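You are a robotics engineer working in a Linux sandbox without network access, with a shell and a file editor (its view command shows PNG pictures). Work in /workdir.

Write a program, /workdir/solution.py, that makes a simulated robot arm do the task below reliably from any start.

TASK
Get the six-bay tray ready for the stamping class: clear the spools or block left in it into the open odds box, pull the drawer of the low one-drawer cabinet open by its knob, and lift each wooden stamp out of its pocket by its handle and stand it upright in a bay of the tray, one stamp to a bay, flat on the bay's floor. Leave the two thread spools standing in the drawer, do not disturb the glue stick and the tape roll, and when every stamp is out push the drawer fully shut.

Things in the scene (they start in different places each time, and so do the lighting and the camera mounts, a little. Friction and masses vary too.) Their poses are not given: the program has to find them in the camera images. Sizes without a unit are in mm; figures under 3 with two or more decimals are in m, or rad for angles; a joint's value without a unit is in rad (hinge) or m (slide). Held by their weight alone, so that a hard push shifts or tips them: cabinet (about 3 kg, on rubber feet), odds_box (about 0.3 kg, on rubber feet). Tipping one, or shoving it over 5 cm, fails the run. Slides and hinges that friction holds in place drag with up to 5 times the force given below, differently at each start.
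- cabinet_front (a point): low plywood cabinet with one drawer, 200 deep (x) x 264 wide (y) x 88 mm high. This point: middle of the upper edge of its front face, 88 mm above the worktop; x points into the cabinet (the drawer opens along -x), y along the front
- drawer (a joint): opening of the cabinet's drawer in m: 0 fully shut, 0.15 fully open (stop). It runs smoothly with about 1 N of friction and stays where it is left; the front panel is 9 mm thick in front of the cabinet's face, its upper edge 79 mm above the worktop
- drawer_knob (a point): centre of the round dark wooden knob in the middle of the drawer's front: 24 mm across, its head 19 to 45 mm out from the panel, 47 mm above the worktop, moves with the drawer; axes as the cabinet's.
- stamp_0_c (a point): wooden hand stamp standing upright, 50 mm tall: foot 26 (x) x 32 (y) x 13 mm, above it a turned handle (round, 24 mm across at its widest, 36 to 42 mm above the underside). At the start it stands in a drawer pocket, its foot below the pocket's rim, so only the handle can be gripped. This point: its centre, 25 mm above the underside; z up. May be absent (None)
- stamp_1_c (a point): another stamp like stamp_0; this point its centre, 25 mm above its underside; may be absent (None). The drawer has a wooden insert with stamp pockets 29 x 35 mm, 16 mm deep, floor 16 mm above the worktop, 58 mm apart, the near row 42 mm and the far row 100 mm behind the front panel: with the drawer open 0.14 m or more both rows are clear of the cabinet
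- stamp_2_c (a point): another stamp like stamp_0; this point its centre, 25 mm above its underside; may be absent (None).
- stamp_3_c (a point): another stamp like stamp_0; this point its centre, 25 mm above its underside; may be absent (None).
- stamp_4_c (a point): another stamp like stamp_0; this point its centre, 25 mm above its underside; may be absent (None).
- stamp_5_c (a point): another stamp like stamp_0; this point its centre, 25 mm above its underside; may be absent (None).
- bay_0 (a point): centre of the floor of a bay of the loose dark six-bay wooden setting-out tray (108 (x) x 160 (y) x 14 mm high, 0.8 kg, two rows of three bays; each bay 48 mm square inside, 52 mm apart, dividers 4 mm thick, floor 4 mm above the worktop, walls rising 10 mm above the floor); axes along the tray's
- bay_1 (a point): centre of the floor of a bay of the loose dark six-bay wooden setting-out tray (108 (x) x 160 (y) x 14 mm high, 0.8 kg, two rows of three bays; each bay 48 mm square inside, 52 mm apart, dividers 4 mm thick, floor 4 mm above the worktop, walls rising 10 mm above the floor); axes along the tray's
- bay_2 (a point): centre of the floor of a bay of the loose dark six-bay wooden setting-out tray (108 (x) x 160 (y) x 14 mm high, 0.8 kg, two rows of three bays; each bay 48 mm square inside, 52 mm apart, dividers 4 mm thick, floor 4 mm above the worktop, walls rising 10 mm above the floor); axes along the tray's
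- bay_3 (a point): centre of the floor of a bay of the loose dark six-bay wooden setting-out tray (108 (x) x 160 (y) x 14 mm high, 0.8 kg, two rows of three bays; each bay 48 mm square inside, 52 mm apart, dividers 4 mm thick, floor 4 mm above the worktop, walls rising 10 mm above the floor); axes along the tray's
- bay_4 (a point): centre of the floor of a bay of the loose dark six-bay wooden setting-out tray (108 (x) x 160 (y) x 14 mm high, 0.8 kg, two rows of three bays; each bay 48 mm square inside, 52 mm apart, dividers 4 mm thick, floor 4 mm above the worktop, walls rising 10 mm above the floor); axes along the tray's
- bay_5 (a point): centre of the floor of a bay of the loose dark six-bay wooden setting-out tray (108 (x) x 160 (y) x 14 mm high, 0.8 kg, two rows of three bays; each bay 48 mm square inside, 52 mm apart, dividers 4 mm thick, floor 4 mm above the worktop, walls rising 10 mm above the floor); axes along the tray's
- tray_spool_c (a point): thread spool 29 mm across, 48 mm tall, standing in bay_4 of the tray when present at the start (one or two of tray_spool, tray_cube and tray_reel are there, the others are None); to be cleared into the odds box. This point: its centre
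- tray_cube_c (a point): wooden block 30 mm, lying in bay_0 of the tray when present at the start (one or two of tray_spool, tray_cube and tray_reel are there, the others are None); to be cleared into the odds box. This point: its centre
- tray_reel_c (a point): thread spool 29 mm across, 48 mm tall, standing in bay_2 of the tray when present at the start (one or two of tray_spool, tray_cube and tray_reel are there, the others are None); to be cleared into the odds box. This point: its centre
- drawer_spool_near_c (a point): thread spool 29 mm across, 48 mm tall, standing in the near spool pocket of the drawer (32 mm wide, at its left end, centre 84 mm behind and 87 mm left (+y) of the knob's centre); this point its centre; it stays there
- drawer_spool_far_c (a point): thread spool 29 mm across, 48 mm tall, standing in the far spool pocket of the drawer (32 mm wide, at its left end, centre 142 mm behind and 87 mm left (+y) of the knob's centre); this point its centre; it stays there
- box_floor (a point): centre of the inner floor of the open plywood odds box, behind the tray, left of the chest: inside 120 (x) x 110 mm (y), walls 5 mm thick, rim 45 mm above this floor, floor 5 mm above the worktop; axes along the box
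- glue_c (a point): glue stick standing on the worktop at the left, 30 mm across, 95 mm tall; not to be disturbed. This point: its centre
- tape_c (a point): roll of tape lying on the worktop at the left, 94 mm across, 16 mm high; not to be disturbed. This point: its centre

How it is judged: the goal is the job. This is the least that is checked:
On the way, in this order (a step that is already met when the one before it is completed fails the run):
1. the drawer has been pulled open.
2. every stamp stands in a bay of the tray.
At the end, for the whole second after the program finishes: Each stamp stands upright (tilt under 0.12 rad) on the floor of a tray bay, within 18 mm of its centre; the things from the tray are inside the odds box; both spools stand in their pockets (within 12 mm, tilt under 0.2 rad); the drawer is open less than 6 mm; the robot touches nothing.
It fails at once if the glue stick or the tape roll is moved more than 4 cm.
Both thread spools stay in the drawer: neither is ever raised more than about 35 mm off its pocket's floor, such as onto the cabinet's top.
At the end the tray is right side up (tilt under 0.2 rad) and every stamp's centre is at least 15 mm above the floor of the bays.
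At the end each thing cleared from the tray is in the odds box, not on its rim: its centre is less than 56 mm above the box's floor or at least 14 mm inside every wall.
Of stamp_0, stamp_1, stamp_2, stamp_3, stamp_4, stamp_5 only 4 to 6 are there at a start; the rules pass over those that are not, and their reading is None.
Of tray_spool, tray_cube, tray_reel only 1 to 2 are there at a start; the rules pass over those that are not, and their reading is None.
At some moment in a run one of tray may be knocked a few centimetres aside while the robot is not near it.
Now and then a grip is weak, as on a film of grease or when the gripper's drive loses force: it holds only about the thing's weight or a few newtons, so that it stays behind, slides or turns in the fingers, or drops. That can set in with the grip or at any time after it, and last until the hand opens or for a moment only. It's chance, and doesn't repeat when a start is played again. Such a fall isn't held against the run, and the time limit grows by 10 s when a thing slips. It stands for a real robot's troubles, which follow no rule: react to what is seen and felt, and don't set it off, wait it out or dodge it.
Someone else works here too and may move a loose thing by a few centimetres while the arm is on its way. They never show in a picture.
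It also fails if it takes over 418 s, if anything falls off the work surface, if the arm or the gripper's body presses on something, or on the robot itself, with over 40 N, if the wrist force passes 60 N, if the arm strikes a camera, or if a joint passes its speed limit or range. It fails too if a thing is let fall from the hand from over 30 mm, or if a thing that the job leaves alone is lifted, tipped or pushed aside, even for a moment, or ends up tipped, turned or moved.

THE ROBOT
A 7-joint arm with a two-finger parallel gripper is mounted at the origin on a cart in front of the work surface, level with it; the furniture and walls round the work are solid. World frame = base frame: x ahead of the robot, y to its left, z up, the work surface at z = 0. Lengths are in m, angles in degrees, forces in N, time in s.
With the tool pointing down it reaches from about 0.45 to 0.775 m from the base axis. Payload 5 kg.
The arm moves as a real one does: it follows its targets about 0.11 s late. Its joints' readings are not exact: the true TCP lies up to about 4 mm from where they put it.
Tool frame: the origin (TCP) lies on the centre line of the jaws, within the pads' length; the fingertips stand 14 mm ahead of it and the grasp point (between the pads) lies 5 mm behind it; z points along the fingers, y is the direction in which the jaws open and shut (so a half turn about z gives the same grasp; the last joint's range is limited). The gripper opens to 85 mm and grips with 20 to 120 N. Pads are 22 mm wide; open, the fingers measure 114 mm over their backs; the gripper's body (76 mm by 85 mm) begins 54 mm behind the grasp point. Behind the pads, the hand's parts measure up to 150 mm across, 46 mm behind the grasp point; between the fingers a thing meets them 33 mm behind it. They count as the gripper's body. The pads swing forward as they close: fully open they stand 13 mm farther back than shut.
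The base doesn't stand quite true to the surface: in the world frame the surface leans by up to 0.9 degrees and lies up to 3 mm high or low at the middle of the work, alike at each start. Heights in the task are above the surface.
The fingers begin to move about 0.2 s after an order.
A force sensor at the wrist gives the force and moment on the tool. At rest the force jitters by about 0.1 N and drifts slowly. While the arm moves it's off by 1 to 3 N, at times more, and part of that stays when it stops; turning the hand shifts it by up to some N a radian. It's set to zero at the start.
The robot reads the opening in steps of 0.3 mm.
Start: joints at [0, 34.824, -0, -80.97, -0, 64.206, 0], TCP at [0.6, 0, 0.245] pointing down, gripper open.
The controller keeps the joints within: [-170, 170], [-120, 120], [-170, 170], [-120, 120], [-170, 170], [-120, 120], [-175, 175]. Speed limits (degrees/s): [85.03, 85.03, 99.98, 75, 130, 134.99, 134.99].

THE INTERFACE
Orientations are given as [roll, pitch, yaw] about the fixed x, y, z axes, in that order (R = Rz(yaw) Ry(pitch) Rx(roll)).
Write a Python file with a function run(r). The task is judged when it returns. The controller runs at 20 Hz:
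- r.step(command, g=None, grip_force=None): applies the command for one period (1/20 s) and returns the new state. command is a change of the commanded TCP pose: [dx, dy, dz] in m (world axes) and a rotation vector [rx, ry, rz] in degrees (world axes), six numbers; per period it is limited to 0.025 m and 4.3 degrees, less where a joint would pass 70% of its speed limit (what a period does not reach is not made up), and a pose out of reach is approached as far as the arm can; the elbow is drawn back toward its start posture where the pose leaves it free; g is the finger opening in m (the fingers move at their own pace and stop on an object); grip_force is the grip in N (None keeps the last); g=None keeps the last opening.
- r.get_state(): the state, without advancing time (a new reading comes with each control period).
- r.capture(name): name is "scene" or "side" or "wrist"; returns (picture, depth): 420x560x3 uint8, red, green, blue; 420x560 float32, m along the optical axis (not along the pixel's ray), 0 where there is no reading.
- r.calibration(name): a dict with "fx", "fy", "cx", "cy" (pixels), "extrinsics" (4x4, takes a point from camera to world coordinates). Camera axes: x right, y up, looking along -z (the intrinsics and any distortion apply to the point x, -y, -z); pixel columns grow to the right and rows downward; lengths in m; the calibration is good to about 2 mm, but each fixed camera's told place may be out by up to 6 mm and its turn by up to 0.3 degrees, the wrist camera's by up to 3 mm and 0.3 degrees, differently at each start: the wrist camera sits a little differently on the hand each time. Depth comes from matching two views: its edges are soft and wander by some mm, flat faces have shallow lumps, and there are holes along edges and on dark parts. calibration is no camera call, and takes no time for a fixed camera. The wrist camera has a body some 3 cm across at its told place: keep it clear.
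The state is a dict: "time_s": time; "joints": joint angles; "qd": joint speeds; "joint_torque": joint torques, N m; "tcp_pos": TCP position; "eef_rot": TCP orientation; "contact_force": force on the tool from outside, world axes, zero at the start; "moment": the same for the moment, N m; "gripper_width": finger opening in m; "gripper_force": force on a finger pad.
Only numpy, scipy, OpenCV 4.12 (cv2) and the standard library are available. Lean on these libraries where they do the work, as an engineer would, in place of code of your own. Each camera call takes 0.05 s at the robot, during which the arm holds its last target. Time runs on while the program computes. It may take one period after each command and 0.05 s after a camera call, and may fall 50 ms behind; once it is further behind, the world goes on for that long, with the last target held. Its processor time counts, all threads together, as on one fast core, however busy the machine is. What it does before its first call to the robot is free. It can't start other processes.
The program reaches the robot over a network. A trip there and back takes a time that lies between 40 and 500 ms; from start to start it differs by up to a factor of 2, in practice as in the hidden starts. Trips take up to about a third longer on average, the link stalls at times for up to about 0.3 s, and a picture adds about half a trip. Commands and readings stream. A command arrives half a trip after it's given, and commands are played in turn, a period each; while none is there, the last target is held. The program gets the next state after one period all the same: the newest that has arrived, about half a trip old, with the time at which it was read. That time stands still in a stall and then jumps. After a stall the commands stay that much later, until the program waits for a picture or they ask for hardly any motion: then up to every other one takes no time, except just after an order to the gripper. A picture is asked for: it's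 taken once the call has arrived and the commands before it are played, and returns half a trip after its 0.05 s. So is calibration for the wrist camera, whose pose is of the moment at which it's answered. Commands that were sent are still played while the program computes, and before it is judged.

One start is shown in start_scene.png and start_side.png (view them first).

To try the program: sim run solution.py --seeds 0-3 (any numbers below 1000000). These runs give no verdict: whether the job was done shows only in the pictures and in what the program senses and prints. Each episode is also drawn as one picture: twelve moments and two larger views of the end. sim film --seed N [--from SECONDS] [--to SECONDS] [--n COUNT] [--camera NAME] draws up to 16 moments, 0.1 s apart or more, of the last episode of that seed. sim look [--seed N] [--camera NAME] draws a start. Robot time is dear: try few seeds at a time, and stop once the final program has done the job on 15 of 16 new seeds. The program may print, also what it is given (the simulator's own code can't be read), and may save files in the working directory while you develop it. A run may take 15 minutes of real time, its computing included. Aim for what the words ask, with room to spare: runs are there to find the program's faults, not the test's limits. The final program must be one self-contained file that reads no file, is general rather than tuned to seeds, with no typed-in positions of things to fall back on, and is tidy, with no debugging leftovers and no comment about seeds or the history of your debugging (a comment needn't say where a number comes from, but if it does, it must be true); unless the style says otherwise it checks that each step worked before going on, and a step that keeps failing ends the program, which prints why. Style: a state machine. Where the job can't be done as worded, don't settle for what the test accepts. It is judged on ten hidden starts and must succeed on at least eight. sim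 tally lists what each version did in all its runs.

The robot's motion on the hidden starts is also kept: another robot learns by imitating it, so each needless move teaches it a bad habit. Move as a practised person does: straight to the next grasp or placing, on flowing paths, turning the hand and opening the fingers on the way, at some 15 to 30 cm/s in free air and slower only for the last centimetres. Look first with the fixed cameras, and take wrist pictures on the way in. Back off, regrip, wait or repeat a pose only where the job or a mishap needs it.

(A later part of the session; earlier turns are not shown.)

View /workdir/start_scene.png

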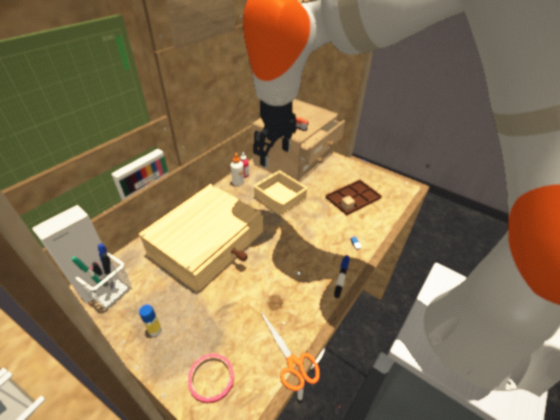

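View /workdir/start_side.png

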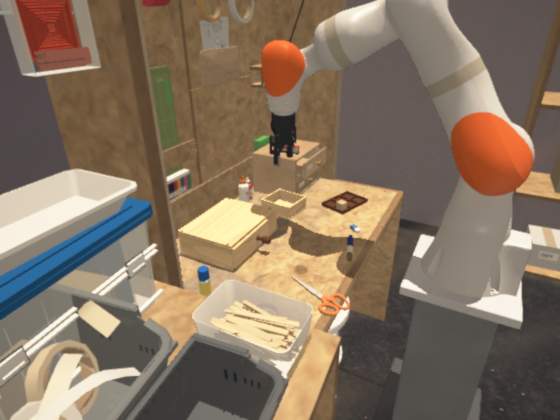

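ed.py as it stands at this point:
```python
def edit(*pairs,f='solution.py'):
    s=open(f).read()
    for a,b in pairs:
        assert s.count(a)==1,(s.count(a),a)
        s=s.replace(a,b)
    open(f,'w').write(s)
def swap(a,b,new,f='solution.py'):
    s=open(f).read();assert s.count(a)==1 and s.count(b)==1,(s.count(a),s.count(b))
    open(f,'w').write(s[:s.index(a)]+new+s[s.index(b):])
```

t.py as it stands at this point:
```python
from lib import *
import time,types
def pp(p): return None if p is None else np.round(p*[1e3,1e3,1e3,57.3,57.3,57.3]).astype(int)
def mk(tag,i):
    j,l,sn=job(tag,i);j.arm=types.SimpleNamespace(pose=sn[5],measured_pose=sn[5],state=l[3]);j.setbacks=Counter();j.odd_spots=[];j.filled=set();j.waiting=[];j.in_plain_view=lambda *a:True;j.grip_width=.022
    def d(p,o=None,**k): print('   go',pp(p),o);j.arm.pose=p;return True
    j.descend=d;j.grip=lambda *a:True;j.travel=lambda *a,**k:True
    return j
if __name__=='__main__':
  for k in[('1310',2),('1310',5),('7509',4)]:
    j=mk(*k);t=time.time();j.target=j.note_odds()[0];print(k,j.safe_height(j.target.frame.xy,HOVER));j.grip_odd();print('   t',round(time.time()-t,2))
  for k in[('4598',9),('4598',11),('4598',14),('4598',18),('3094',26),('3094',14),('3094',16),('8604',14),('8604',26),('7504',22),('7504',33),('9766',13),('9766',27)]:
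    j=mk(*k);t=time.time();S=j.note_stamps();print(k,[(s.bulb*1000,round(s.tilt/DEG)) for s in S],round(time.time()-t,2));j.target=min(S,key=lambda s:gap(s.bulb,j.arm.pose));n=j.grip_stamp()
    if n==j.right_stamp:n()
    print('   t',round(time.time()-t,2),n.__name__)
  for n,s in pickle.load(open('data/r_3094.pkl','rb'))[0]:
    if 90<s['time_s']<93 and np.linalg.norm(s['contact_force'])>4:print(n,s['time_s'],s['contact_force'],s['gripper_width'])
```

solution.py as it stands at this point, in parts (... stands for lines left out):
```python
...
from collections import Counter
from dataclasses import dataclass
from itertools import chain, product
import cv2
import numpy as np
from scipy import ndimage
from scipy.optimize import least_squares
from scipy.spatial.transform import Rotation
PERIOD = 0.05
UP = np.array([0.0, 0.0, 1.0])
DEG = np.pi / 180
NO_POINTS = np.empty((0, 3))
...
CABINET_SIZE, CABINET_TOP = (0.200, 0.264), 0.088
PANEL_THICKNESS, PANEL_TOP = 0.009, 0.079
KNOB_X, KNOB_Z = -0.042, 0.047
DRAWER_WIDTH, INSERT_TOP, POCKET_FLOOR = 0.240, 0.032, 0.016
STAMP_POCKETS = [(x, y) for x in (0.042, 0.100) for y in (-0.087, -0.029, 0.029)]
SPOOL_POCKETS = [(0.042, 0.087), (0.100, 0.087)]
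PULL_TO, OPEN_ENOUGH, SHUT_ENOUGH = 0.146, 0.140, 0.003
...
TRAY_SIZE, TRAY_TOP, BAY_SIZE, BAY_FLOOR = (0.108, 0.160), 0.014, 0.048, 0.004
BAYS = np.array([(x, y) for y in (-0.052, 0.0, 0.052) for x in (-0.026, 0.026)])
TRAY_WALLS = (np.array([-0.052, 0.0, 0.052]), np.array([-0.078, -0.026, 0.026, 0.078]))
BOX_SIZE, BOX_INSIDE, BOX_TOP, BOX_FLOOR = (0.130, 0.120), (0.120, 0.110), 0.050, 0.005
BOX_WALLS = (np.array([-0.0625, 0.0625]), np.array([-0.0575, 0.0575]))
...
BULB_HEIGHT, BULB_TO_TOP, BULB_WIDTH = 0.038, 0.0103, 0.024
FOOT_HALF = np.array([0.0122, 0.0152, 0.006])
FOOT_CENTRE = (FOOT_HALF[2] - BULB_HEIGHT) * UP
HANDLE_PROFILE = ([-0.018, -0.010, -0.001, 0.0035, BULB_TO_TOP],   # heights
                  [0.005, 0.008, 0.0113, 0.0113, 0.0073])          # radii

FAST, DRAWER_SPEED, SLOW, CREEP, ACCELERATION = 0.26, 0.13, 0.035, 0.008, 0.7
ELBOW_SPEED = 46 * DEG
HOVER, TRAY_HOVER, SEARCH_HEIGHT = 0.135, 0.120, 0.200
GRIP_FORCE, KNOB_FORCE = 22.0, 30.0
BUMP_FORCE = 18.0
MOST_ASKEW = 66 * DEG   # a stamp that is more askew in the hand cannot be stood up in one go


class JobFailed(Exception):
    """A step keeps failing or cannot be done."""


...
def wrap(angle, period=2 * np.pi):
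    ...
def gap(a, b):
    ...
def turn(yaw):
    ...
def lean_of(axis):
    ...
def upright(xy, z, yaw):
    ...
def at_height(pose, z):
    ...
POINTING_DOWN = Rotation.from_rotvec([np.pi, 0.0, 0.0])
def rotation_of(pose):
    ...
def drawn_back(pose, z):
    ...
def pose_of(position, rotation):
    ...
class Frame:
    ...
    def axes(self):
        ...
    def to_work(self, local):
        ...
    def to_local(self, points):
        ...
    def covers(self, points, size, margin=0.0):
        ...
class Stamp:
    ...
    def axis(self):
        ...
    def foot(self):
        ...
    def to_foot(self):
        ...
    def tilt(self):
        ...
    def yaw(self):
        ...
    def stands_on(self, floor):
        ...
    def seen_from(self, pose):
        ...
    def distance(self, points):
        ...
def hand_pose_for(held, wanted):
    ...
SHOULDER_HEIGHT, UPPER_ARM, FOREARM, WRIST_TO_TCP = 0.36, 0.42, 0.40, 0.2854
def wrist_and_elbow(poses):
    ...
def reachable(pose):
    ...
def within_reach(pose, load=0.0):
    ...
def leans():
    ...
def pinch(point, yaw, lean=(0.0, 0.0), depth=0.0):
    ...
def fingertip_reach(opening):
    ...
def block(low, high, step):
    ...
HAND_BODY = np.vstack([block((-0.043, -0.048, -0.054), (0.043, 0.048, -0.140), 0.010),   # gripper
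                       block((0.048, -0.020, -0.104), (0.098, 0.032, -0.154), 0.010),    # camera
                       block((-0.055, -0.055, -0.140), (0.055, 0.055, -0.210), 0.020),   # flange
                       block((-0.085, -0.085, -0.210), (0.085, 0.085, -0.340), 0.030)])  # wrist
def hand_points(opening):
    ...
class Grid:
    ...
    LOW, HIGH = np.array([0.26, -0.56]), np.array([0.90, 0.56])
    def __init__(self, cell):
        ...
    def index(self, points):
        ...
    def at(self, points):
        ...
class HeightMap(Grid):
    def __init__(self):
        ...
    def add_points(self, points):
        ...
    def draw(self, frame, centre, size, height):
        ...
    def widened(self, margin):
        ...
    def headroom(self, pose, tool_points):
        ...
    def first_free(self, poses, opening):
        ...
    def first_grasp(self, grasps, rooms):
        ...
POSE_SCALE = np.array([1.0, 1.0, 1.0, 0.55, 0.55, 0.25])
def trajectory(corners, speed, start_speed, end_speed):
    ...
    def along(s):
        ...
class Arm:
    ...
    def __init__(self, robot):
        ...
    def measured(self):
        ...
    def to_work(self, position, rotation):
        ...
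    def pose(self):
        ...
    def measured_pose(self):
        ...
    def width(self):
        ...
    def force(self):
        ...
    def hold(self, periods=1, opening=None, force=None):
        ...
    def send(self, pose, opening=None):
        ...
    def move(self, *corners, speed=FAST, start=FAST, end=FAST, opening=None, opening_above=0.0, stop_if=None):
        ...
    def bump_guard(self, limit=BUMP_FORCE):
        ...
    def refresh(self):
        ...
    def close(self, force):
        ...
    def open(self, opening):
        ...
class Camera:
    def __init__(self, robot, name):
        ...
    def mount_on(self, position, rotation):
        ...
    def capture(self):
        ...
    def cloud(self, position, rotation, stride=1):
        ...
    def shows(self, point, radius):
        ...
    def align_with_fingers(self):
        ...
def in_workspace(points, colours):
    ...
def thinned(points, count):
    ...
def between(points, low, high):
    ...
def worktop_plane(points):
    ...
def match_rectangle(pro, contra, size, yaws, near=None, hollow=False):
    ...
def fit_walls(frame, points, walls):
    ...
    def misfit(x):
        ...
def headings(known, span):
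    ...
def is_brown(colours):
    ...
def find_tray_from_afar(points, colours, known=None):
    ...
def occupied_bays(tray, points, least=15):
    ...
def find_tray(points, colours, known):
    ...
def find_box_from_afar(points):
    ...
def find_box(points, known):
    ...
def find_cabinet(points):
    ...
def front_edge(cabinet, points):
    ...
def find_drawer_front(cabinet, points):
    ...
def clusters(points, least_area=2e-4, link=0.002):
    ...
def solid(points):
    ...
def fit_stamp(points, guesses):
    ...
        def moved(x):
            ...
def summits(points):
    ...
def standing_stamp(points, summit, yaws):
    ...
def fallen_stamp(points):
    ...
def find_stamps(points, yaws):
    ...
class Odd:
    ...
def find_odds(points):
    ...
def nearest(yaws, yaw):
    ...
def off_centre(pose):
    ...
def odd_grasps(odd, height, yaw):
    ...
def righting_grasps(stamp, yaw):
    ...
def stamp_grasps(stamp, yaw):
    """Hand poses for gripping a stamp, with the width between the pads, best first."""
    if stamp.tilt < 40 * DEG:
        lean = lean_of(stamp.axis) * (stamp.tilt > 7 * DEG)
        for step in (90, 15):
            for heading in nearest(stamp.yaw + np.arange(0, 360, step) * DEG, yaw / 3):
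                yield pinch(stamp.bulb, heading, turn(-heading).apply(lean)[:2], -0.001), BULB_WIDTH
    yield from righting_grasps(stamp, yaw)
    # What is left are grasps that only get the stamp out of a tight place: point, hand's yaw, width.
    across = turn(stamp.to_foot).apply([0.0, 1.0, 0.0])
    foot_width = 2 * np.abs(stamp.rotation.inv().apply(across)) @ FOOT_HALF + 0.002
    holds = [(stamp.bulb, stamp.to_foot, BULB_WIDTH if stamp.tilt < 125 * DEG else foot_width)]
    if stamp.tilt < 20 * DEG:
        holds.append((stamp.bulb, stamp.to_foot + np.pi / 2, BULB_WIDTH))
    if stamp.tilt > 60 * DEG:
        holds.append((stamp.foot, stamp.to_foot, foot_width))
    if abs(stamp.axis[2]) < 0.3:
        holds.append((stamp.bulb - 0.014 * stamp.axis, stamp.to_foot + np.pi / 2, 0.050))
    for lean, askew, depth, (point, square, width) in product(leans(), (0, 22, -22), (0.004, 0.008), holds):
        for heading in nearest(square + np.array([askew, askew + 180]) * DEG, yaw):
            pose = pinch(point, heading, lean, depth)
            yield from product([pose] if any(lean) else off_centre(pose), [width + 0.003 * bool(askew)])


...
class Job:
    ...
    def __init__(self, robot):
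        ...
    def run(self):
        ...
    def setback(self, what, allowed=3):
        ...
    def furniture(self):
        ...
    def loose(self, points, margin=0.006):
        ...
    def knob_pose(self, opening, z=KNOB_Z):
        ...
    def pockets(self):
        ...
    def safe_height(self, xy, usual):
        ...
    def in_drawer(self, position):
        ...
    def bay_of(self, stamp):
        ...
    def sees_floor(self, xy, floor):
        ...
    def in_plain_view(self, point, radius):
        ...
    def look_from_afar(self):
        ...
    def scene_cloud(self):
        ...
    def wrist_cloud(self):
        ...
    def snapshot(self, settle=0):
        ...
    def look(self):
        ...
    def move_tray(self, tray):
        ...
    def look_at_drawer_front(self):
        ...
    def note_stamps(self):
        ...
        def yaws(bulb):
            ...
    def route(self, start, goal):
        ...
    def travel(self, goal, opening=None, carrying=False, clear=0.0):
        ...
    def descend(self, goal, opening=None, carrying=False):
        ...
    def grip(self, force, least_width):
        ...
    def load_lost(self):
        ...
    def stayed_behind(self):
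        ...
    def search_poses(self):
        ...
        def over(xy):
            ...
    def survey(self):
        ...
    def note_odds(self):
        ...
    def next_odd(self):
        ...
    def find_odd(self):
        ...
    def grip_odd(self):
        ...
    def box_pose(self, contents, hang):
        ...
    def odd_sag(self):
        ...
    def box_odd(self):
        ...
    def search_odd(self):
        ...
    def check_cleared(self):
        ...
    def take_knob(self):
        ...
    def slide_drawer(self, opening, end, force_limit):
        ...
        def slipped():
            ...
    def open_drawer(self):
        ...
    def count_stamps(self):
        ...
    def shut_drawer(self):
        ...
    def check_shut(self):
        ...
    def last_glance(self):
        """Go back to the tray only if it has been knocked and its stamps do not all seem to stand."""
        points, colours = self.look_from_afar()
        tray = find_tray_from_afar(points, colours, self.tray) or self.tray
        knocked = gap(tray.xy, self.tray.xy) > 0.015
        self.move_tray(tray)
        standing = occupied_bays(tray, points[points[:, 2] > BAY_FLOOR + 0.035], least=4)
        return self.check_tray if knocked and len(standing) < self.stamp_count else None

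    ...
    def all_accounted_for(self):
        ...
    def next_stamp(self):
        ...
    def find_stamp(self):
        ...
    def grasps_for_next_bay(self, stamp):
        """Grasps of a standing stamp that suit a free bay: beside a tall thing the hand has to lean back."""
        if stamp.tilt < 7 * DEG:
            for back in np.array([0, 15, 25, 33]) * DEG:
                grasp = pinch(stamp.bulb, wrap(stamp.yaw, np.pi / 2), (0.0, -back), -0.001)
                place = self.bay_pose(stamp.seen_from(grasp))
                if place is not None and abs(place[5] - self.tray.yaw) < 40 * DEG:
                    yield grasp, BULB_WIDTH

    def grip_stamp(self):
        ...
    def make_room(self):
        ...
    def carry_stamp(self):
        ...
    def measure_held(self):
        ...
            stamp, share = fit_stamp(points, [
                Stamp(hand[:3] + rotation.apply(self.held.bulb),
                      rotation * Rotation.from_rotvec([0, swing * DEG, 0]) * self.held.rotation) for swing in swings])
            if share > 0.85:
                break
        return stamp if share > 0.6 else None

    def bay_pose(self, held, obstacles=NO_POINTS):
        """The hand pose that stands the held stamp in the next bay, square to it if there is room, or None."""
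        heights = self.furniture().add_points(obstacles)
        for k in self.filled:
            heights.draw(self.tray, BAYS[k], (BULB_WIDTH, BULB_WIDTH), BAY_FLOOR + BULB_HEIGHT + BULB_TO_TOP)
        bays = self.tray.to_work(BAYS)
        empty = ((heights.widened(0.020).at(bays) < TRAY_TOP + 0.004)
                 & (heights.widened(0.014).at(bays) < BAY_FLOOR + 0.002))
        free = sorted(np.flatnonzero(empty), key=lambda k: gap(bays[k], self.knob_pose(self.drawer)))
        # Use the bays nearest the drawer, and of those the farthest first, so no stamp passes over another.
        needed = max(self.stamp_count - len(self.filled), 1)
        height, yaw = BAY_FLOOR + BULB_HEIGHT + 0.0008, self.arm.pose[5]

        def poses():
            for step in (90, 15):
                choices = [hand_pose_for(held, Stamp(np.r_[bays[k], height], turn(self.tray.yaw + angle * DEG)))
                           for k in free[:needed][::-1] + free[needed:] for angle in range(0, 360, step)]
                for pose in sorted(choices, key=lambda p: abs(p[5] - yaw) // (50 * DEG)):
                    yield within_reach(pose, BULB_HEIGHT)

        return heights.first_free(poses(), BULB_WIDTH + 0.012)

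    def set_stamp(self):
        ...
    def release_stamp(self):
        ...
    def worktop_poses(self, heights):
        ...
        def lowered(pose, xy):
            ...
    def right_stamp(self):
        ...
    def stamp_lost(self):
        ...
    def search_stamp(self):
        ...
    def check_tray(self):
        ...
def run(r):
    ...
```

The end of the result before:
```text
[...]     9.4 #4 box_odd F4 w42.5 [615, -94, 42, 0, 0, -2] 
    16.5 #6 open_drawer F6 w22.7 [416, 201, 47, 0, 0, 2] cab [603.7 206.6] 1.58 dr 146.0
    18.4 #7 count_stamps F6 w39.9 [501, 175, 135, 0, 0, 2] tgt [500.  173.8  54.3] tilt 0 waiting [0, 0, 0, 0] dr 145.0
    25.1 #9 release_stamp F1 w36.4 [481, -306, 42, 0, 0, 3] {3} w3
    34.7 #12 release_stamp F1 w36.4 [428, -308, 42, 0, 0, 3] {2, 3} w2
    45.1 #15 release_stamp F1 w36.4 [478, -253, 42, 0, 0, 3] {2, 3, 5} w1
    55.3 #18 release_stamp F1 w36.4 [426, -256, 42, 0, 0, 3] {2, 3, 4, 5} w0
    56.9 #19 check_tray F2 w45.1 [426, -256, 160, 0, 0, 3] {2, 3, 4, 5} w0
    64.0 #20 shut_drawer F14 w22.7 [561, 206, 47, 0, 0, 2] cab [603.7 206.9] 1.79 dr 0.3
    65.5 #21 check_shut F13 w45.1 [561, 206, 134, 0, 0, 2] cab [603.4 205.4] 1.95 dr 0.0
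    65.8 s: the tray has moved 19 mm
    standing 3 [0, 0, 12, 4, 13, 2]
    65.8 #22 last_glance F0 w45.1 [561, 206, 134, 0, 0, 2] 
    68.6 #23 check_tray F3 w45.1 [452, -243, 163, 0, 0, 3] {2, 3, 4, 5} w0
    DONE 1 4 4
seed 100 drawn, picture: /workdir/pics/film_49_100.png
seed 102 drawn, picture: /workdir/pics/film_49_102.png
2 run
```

```bash
cd /workdir; export OPENBLAS_NUM_THREADS=1; python3 - <<'E'
from ed import *
edit(("BAY_FLOOR + 0.035], least=4","BAY_FLOOR + 0.031], least=4"),
("for back in np.array([0, 15, 25, 33]) * DEG:","for tilt, back in product(ROCKING_TILTS, (0.0, 15 * DEG)):"),
("self.bay_pose(stamp.seen_from(grasp))","self.bay_pose(stamp.seen_from(grasp), tilts=[tilt])"),
("obstacles=NO_POINTS):","obstacles=NO_POINTS, tilts=ROCKING_TILTS):"),
("MOST_ASKEW = ","ROCKING_TILTS = (0.0, 5 * DEG, 11 * DEG)   # set down at such a tilt, a stamp rocks flat by itself\nMOST_ASKEW = "),
("""            for step in (90, 15):
                choices = [hand_pose_for(held, Stamp(np.r_[bays[k], height], turn(self.tray.yaw + angle * DEG)))
                           for k in free[:needed][::-1] + free[needed:] for angle in range(0, 360, step)]
""","""            for tilt, step in product(tilts, (90, 30)):
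                back = Rotation.from_euler("ZY", [self.tray.yaw, -tilt])
                offset = back.apply([0.0, 0.0, height]) + tilt * np.array([-0.02, 0.0, 0.019])
                choices = [hand_pose_for(held, Stamp(np.r_[bays[k], 0.0] + offset, back * turn(angle * DEG)))
                           for k in free[:needed][::-1] + free[needed:] for angle in range(0, 360, step)]
"""),
)
E
python3 -c "
from t import *
for dx in(-.04,0,.015,.03,.045):
    j=mk('6985',10);S=j.note_stamps();j.tray=Frame(**one('6985',11)[1][2]['tray']);j.tray.xy=j.tray.xy+[dx,0];j.filled={0,2,3,4,5};j.stamp_count=6
    j.target=S[0];t=time.time();j.grip_stamp();print(dx,pp(j.bay_pose(j.held)),round(time.time()-t,2))
"; awk 'length>120' solution.py; python3 - <<'E'
import re,ast
s=open('/workdir/solution.py').read()
names={n.name for n in ast.walk(ast.parse(s)) if isinstance(n,(ast.FunctionDef,ast.ClassDef))}|set(re.findall(r'\b[A-Z][A-Z_]+\b',s))
print('unused',[n for n in names if len(re.findall(r'\b'+n+r'\b',s))<2])
E
md5sum solution.py; time sim run solution.py --seeds 200-215 | grep -v drawn | sed 's/(forces.*limit)//'
```

```text
   go [607 243  54  -1 -15  -2] 0.04
-0.04 [ 507 -331   42    5  -14   19] 0.07
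   go [607 243  54  -1 -15  -2] 0.04
0 [ 547 -331   42    5  -14   19] 0.08
   go [607 243  54  -1 -15  -2] 0.04
0.015 [ 557 -332   44    6  -19   19] 0.24
   go [605 243  53   0   0  -2] 0.04
0.03 None 0.2
   go [605 243  53   0   0  -2] 0.04
0.045 None 0.1
unused ['TM_CCORR', 'MORPH_ELLIPSE', 'ZYZ']
81bb8cd6d3dcd8ad1f927e34791078fb  solution.py
seed 200: ran (66.87 s, 0.49 s of it while the program computed)
  peaks : {'wrist_N': 14.42, 'joint_speed': 0.41}
  printed:
    Done: 1 in the odds box, 4 of 4 stamps in bays, drawer open 0.0 mm.
seed 201: ran (84.43 s, 0.78 s of it while the program computed)
  peaks : {'wrist_N': 11.93, 'joint_speed': 0.44}; upsets: ['tray knocked at 45.1 s']
  printed:
    31.5 s: a stamp slipped out of the fingers
    47.8 s: the tray has moved 51 mm
    Done: 1 in the odds box, 5 of 5 stamps in bays, drawer open 0.0 mm.
seed 202: ran (95.97 s, 0.8 s of it while the program computed)
  peaks : {'wrist_N': 12.3, 'joint_speed': 0.48}; upsets: ['tray knocked at 22.6 s']
  printed:
    31.9 s: the tray has moved 44 mm
    Done: 2 in the odds box, 6 of 6 stamps in bays, drawer open 0.0 mm.
seed 203: ran (82.18 s, 0.63 s of it while the program computed)
  peaks : {'wrist_N': 6.31, 'joint_speed': 0.41}; upsets: ['odds_box was moved 23 mm at 7.3 s', 'tray knocked at 28.3 s']
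  printed:
    34.3 s: the tray has moved 46 mm
    52.5 s: a stamp slipped out of the fingers
    Done: 1 in the odds box, 5 of 5 stamps in bays, drawer open 0.0 mm.
seed 204: ran (84.33 s, 0.75 s of it while the program computed)
  peaks : {'wrist_N': 17.52, 'joint_speed': 0.52}; upsets: ['tray knocked at 58.5 s']
  printed:
    6.3 s: a thing from the tray slipped out of the fingers
    59.4 s: the tray has moved 53 mm
    Done: 2 in the odds box, 4 of 4 stamps in bays, drawer open 0.0 mm.
seed 205: ran (82.25 s, 0.86 s of it while the program computed)
  peaks : {'wrist_N': 10.65, 'joint_speed': 0.41}; upsets: ['odds_box was moved 21 mm at 2.2 s', 'tray knocked at 51.7 s']
  printed:
    57.5 s: the tray has moved 45 mm
    Done: 1 in the odds box, 5 of 5 stamps in bays, drawer open 0.0 mm.
seed 206: ran (81.67 s, 0.69 s of it while the program computed)
  peaks : {'wrist_N': 16.19, 'joint_speed': 0.41}; upsets: ['odds_box was moved 22 mm at 7.9 s', 'tray knocked at 60.4 s']
  printed:
    66.8 s: the tray has moved 31 mm
    Done: 1 in the odds box, 5 of 5 stamps in bays, drawer open 0.0 mm.
seed 207: ran (94.07 s, 0.78 s of it while the program computed)
  peaks : {'wrist_N': 6.89, 'joint_speed': 0.54}; upsets: ['odds_box was moved 16 mm at 1.6 s', 'tray knocked at 8.8 s']
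  printed:
    12.5 s: the tray has moved 55 mm
    12.5 s: a thing from the tray is not where it was
    73.7 s: a stamp slipped out of the fingers
    Done: 2 in the odds box, 5 of 5 stamps in bays, drawer open 0.0 mm.
seed 208: ran (83.93 s, 0.8 s of it while the program computed)
  peaks : {'wrist_N': 6.79, 'joint_speed': 0.61}; upsets: ['tray knocked at 48.0 s']
  printed:
    52.4 s: a stamp slipped out of the fingers
    58.7 s: the tray has moved 44 mm
    Done: 2 in the odds box, 4 of 4 stamps in bays, drawer open 0.0 mm.
seed 209: ran (89.93 s, 1.25 s of it while the program computed)
  peaks : {'wrist_N': 9.88, 'joint_speed': 0.41}
  printed:
    Done: 1 in the odds box, 6 of 6 stamps in bays, drawer open 0.0 mm.
seed 210: ran (66.83 s, 0.16 s of it while the program computed)
  peaks : {'wrist_N': 9.22, 'joint_speed': 0.45}; upsets: ['odds_box was moved 23 mm at 6.1 s', 'tray knocked at 25.8 s']
  printed:
    31.9 s: the tray has moved 37 mm
    Done: 1 in the odds box, 4 of 4 stamps in bays, drawer open 0.0 mm.
seed 211: ran (74.68 s, 0.54 s of it while the program computed)
  peaks : {'wrist_N': 13.32, 'joint_speed': 0.5}; upsets: ['odds_box was moved 22 mm at 6.2 s', 'tray knocked at 26.2 s']
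  printed:
    32.1 s: the tray has moved 39 mm
    Done: 1 in the odds box, 5 of 5 stamps in bays, drawer open 0.0 mm.
seed 212: ran (72.22 s, 0.43 s of it while the program computed)
  peaks : {'wrist_N': 33.27, 'joint_speed': 0.44}
  printed:
    65.1 s: the drawer did not go fully shut
    Done: 1 in the odds box, 4 of 4 stamps in bays, drawer open 0.3 mm.
seed 213: ran (95.49 s, 0.68 s of it while the program computed)
  peaks : {'wrist_N': 7.26, 'joint_speed': 0.6}
  printed:
    Done: 2 in the odds box, 6 of 6 stamps in bays, drawer open 0.0 mm.
seed 214: ran (78.85 s, 0.67 s of it while the program computed)
  peaks : {'wrist_N': 22.54, 'joint_speed': 0.42}; upsets: ['odds_box was moved 24 mm at 1.7 s', 'tray knocked at 27.3 s']
  printed:
    31.5 s: a stamp slipped out of the fingers
    37.5 s: the tray has moved 45 mm
    Done: 1 in the odds box, 5 of 5 stamps in bays, drawer open 0.0 mm.
seed 215: ran (106.95 s, 0.66 s of it while the program computed)
  peaks : {'wrist_N': 24.03, 'joint_speed': 0.5}; upsets: ['odds_box was moved 25 mm at 1.8 s', 'tray knocked at 48.3 s']
  printed:
    52.6 s: a stamp slipped out of the fingers
    59.0 s: the tray has moved 52 mm
    Done: 2 in the odds box, 6 of 6 stamps in bays, drawer open 0.0 mm.
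16 run

real	30m29.105s
user	0m0.077s
sys	0m0.024s
```

```bash
cd /workdir; md5sum solution.py; python3 -c "
import cv2,glob,numpy as np
T=[]
for s in range(200,216):
    im=cv2.imread(sorted(glob.glob('pics/film_*_%d.png'%s))[-1]);c=cv2.resize(im[840:1000,770:1050],None,fx=2,fy=2,interpolation=cv2.INTER_CUBIC);c=cv2.convertScaleAbs(c,alpha=1.4);cv2.putText(c,str(s),(5,22),0,.8,(0,255,0),2);T.append(c)
cv2.imwrite('a.png',np.vstack([np.hstack(T[i:i+4]) for i in range(0,16,4)]))"; sim film --seed 212 --from 59.5 --to 72 --n 16 --camera wrist; sim film --seed 215 --from 86 --to 101 --n 16 --camera wrist; ls pics/part*; sim tally | cut -c1-220 | tail -30
```

View /workdir/a.png

```text
81bb8cd6d3dcd8ad1f927e34791078fb  solution.py
picture: /workdir/pics/part_1_212.png
picture: /workdir/pics/part_2_215.png
pics/part_0_0.png
pics/part_1_212.png
pics/part_2_215.png
versions 1-1: 8 runs
version 2, explore.py: 2 runs, on seeds 0-1; peak wrist force 10 N, highest fall 0 mm, largest shift of a thing to be left alone 0 mm
version 3, dev.py: 4 runs, on seeds 0-3; peak wrist force 25 N, highest fall 0 mm, largest shift of a thing to be left alone 0 mm
version 4, dev.py: 4 runs, on seeds 1-4; peak wrist force 74 N, highest fall 16 mm, largest shift of a thing to be left alone 0 mm
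version 5, dev.py: 4 runs, on seeds 3,5-7; peak wrist force 3 N, highest fall 0 mm, largest shift of a thing to be left alone 0 mm
version 6, dev.py: 4 runs, on seeds 3,5-7; peak wrist force 38 N, highest fall 79 mm, largest shift of a thing to be left alone 0 mm
version 7, dev.py: 4 runs, on seeds 8-11; peak wrist force 27 N, highest fall 71 mm, largest shift of a thing to be left alone 0 mm
version 8, dev.py: 4 runs, on seeds 8-11; peak wrist force 15 N, highest fall 68 mm, largest shift of a thing to be left alone 0 mm
version 9, dev.py: 4 runs, on seeds 11-14; peak wrist force 14 N, highest fall 79 mm, largest shift of a thing to be left alone 0 mm
version 10, solution.py: 8 runs, on seeds 100-107; peak wrist force 18 N, highest fall 1 mm, largest shift of a thing to be left alone 0 mm
version 11, dev.py: 1 runs, on seeds 100; peak wrist force 7 N, highest fall 0 mm, largest shift of a thing to be left alone 0 mm
version 12, dev.py: 2 runs, on seeds 100,102; peak wrist force 14 N, highest fall 1 mm, largest shift of a thing to be left alone 0 mm
version 13, solution.py as it stands: 16 runs, on seeds 200-215; peak wrist force 33 N, highest fall 1 mm, largest shift of a thing to be left alone 0 mm
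```

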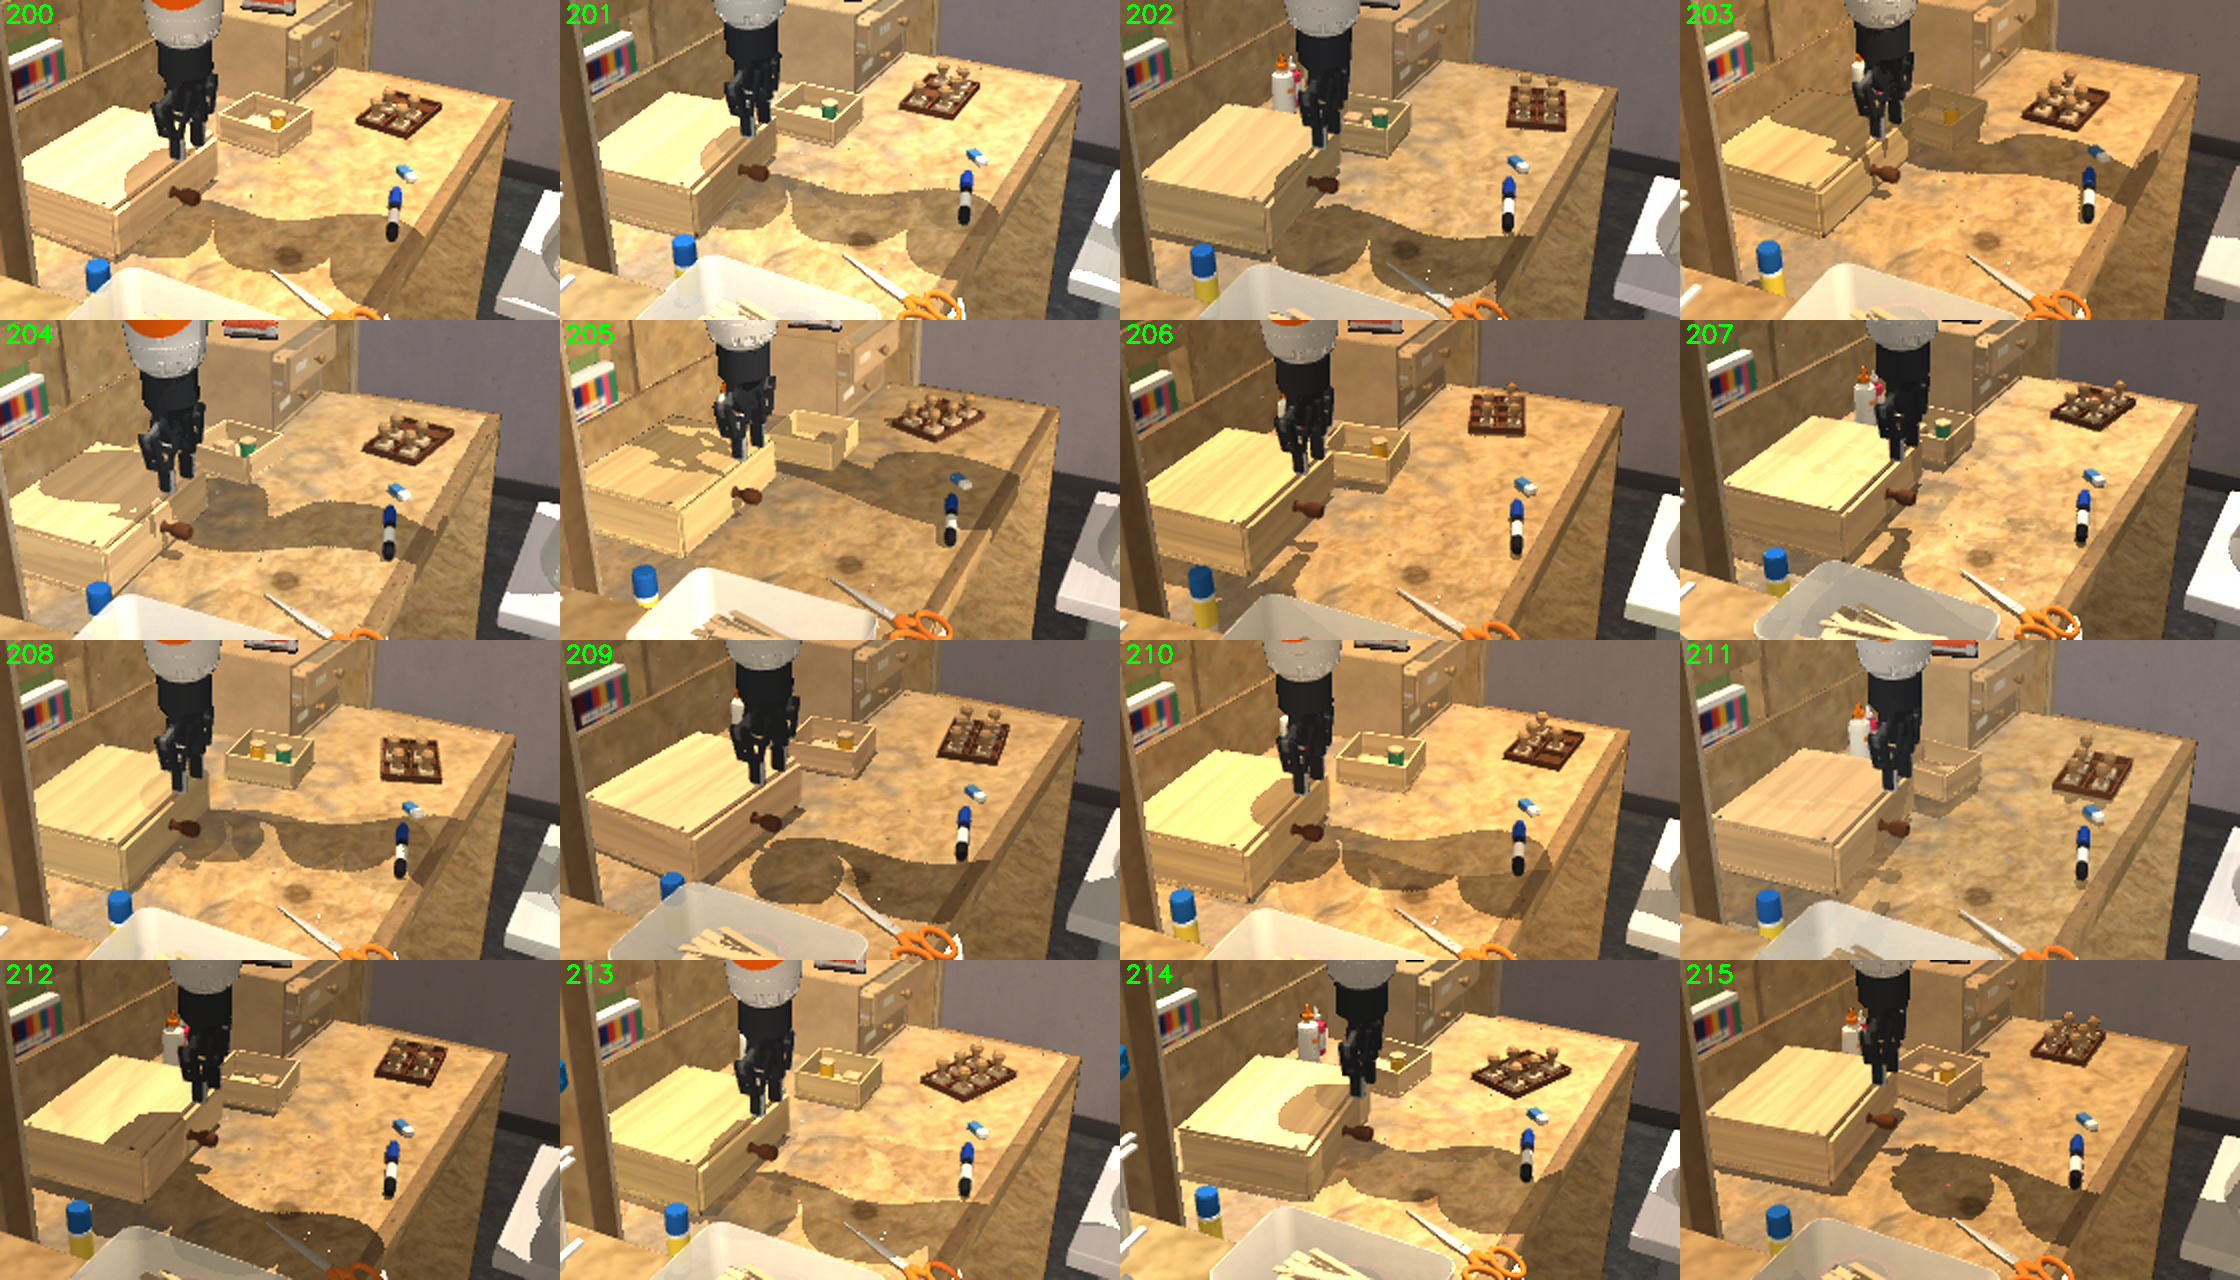

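View /workdir/pics/part_1_212.png

View /workdir/pics/part_2_215.png

```bash
cd /workdir; grep -n -i "seed\|debug\|pickle\| open(\|print(" solution.py; rm -rf data __pycache__ a.png b.png c.png probe.py explore.py viz.py v2.py v3.py v4.py off.py t.py lib.py ed.py dev.py drop.py harness.py; ls; md5sum solution.py
```

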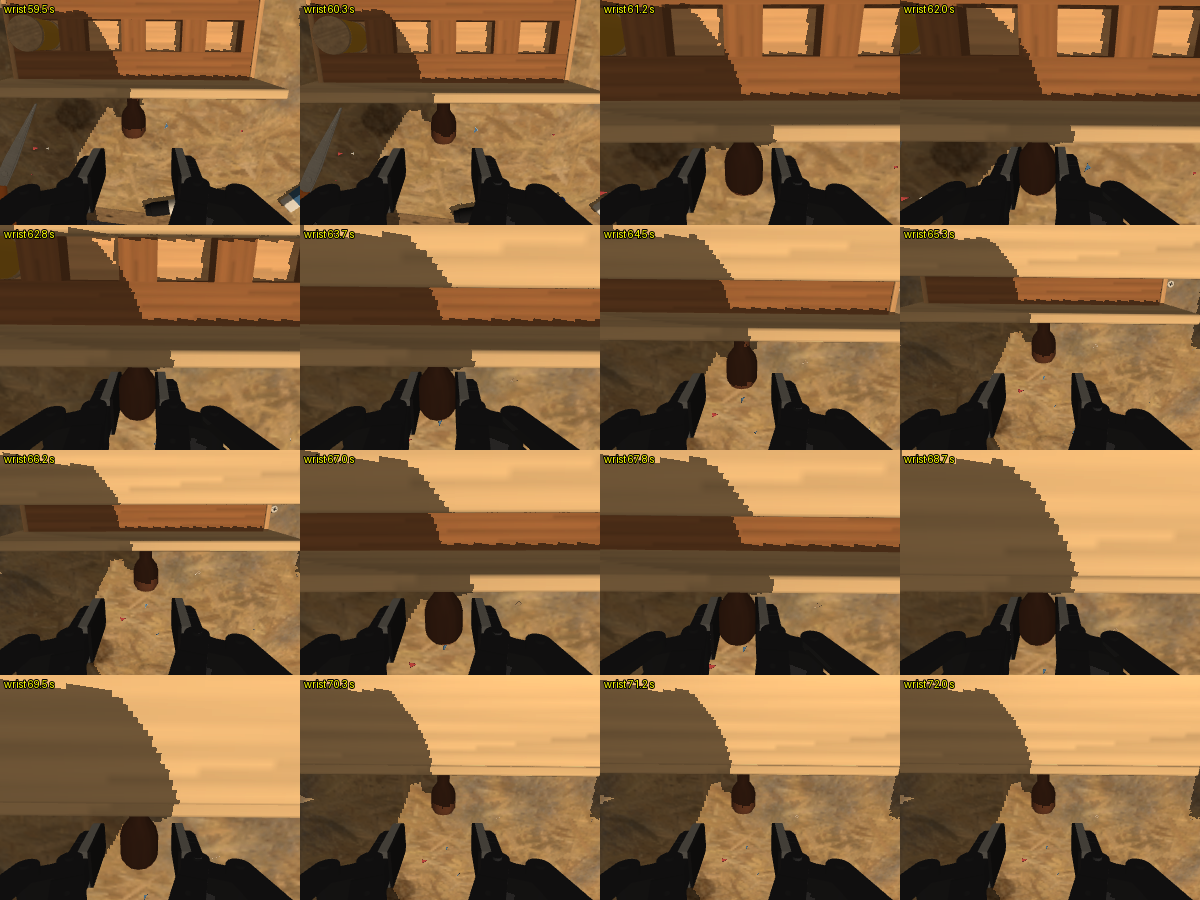

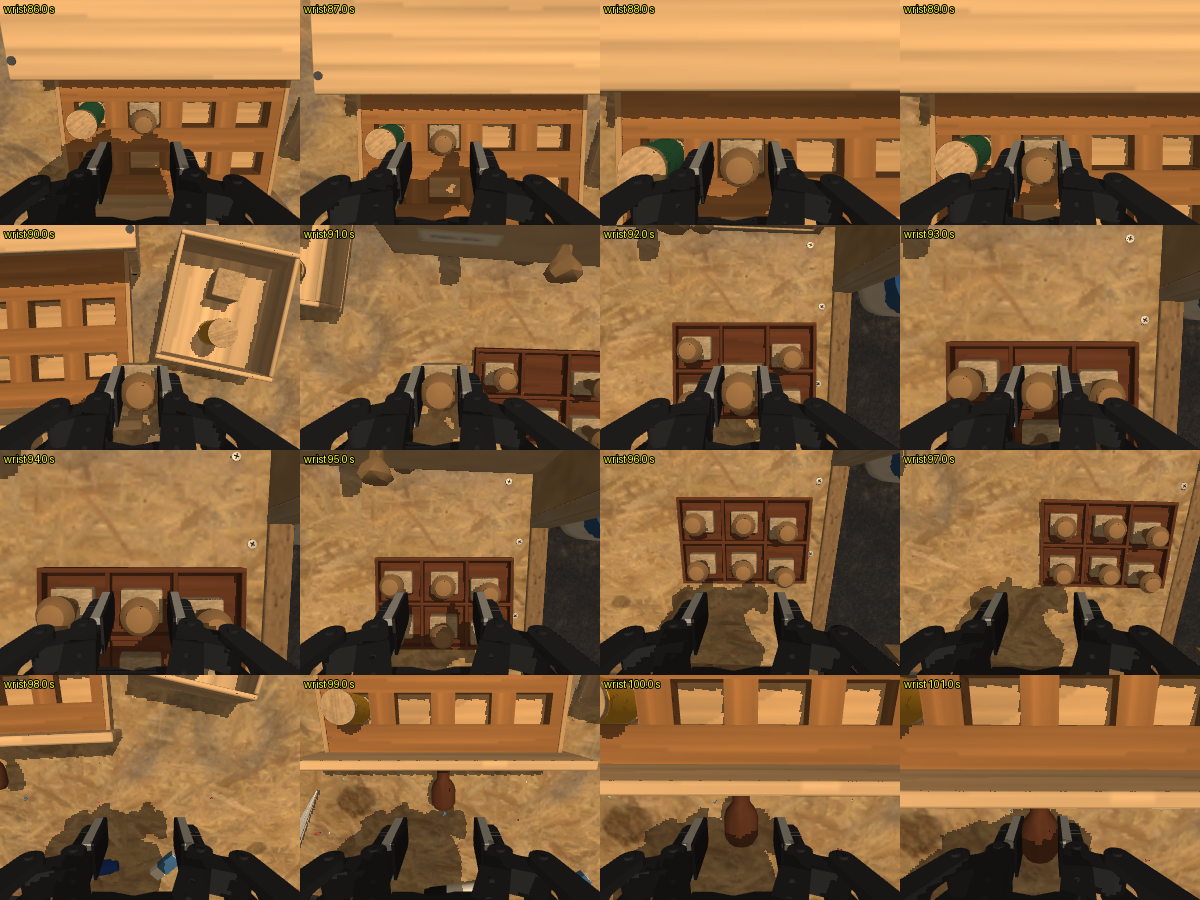

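```text
437:    def open(self, opening):
871:        print(f"{self.arm.state['time_s']:.1f} s: {what}")
983:            print(f"{self.arm.state['time_s']:.1f} s: the tray has moved {1000 * gap(tray.xy, self.tray.xy):.0f} mm")
1561:        print(f"Stopped: {reason}.")
1563:        print(f"Done: {len(job.boxed)} in the odds box, {len(job.filled)} of {job.stamp_count} stamps in bays, "
pics
solution.py
start_scene.png
start_side.png
81bb8cd6d3dcd8ad1f927e34791078fb  solution.py
```

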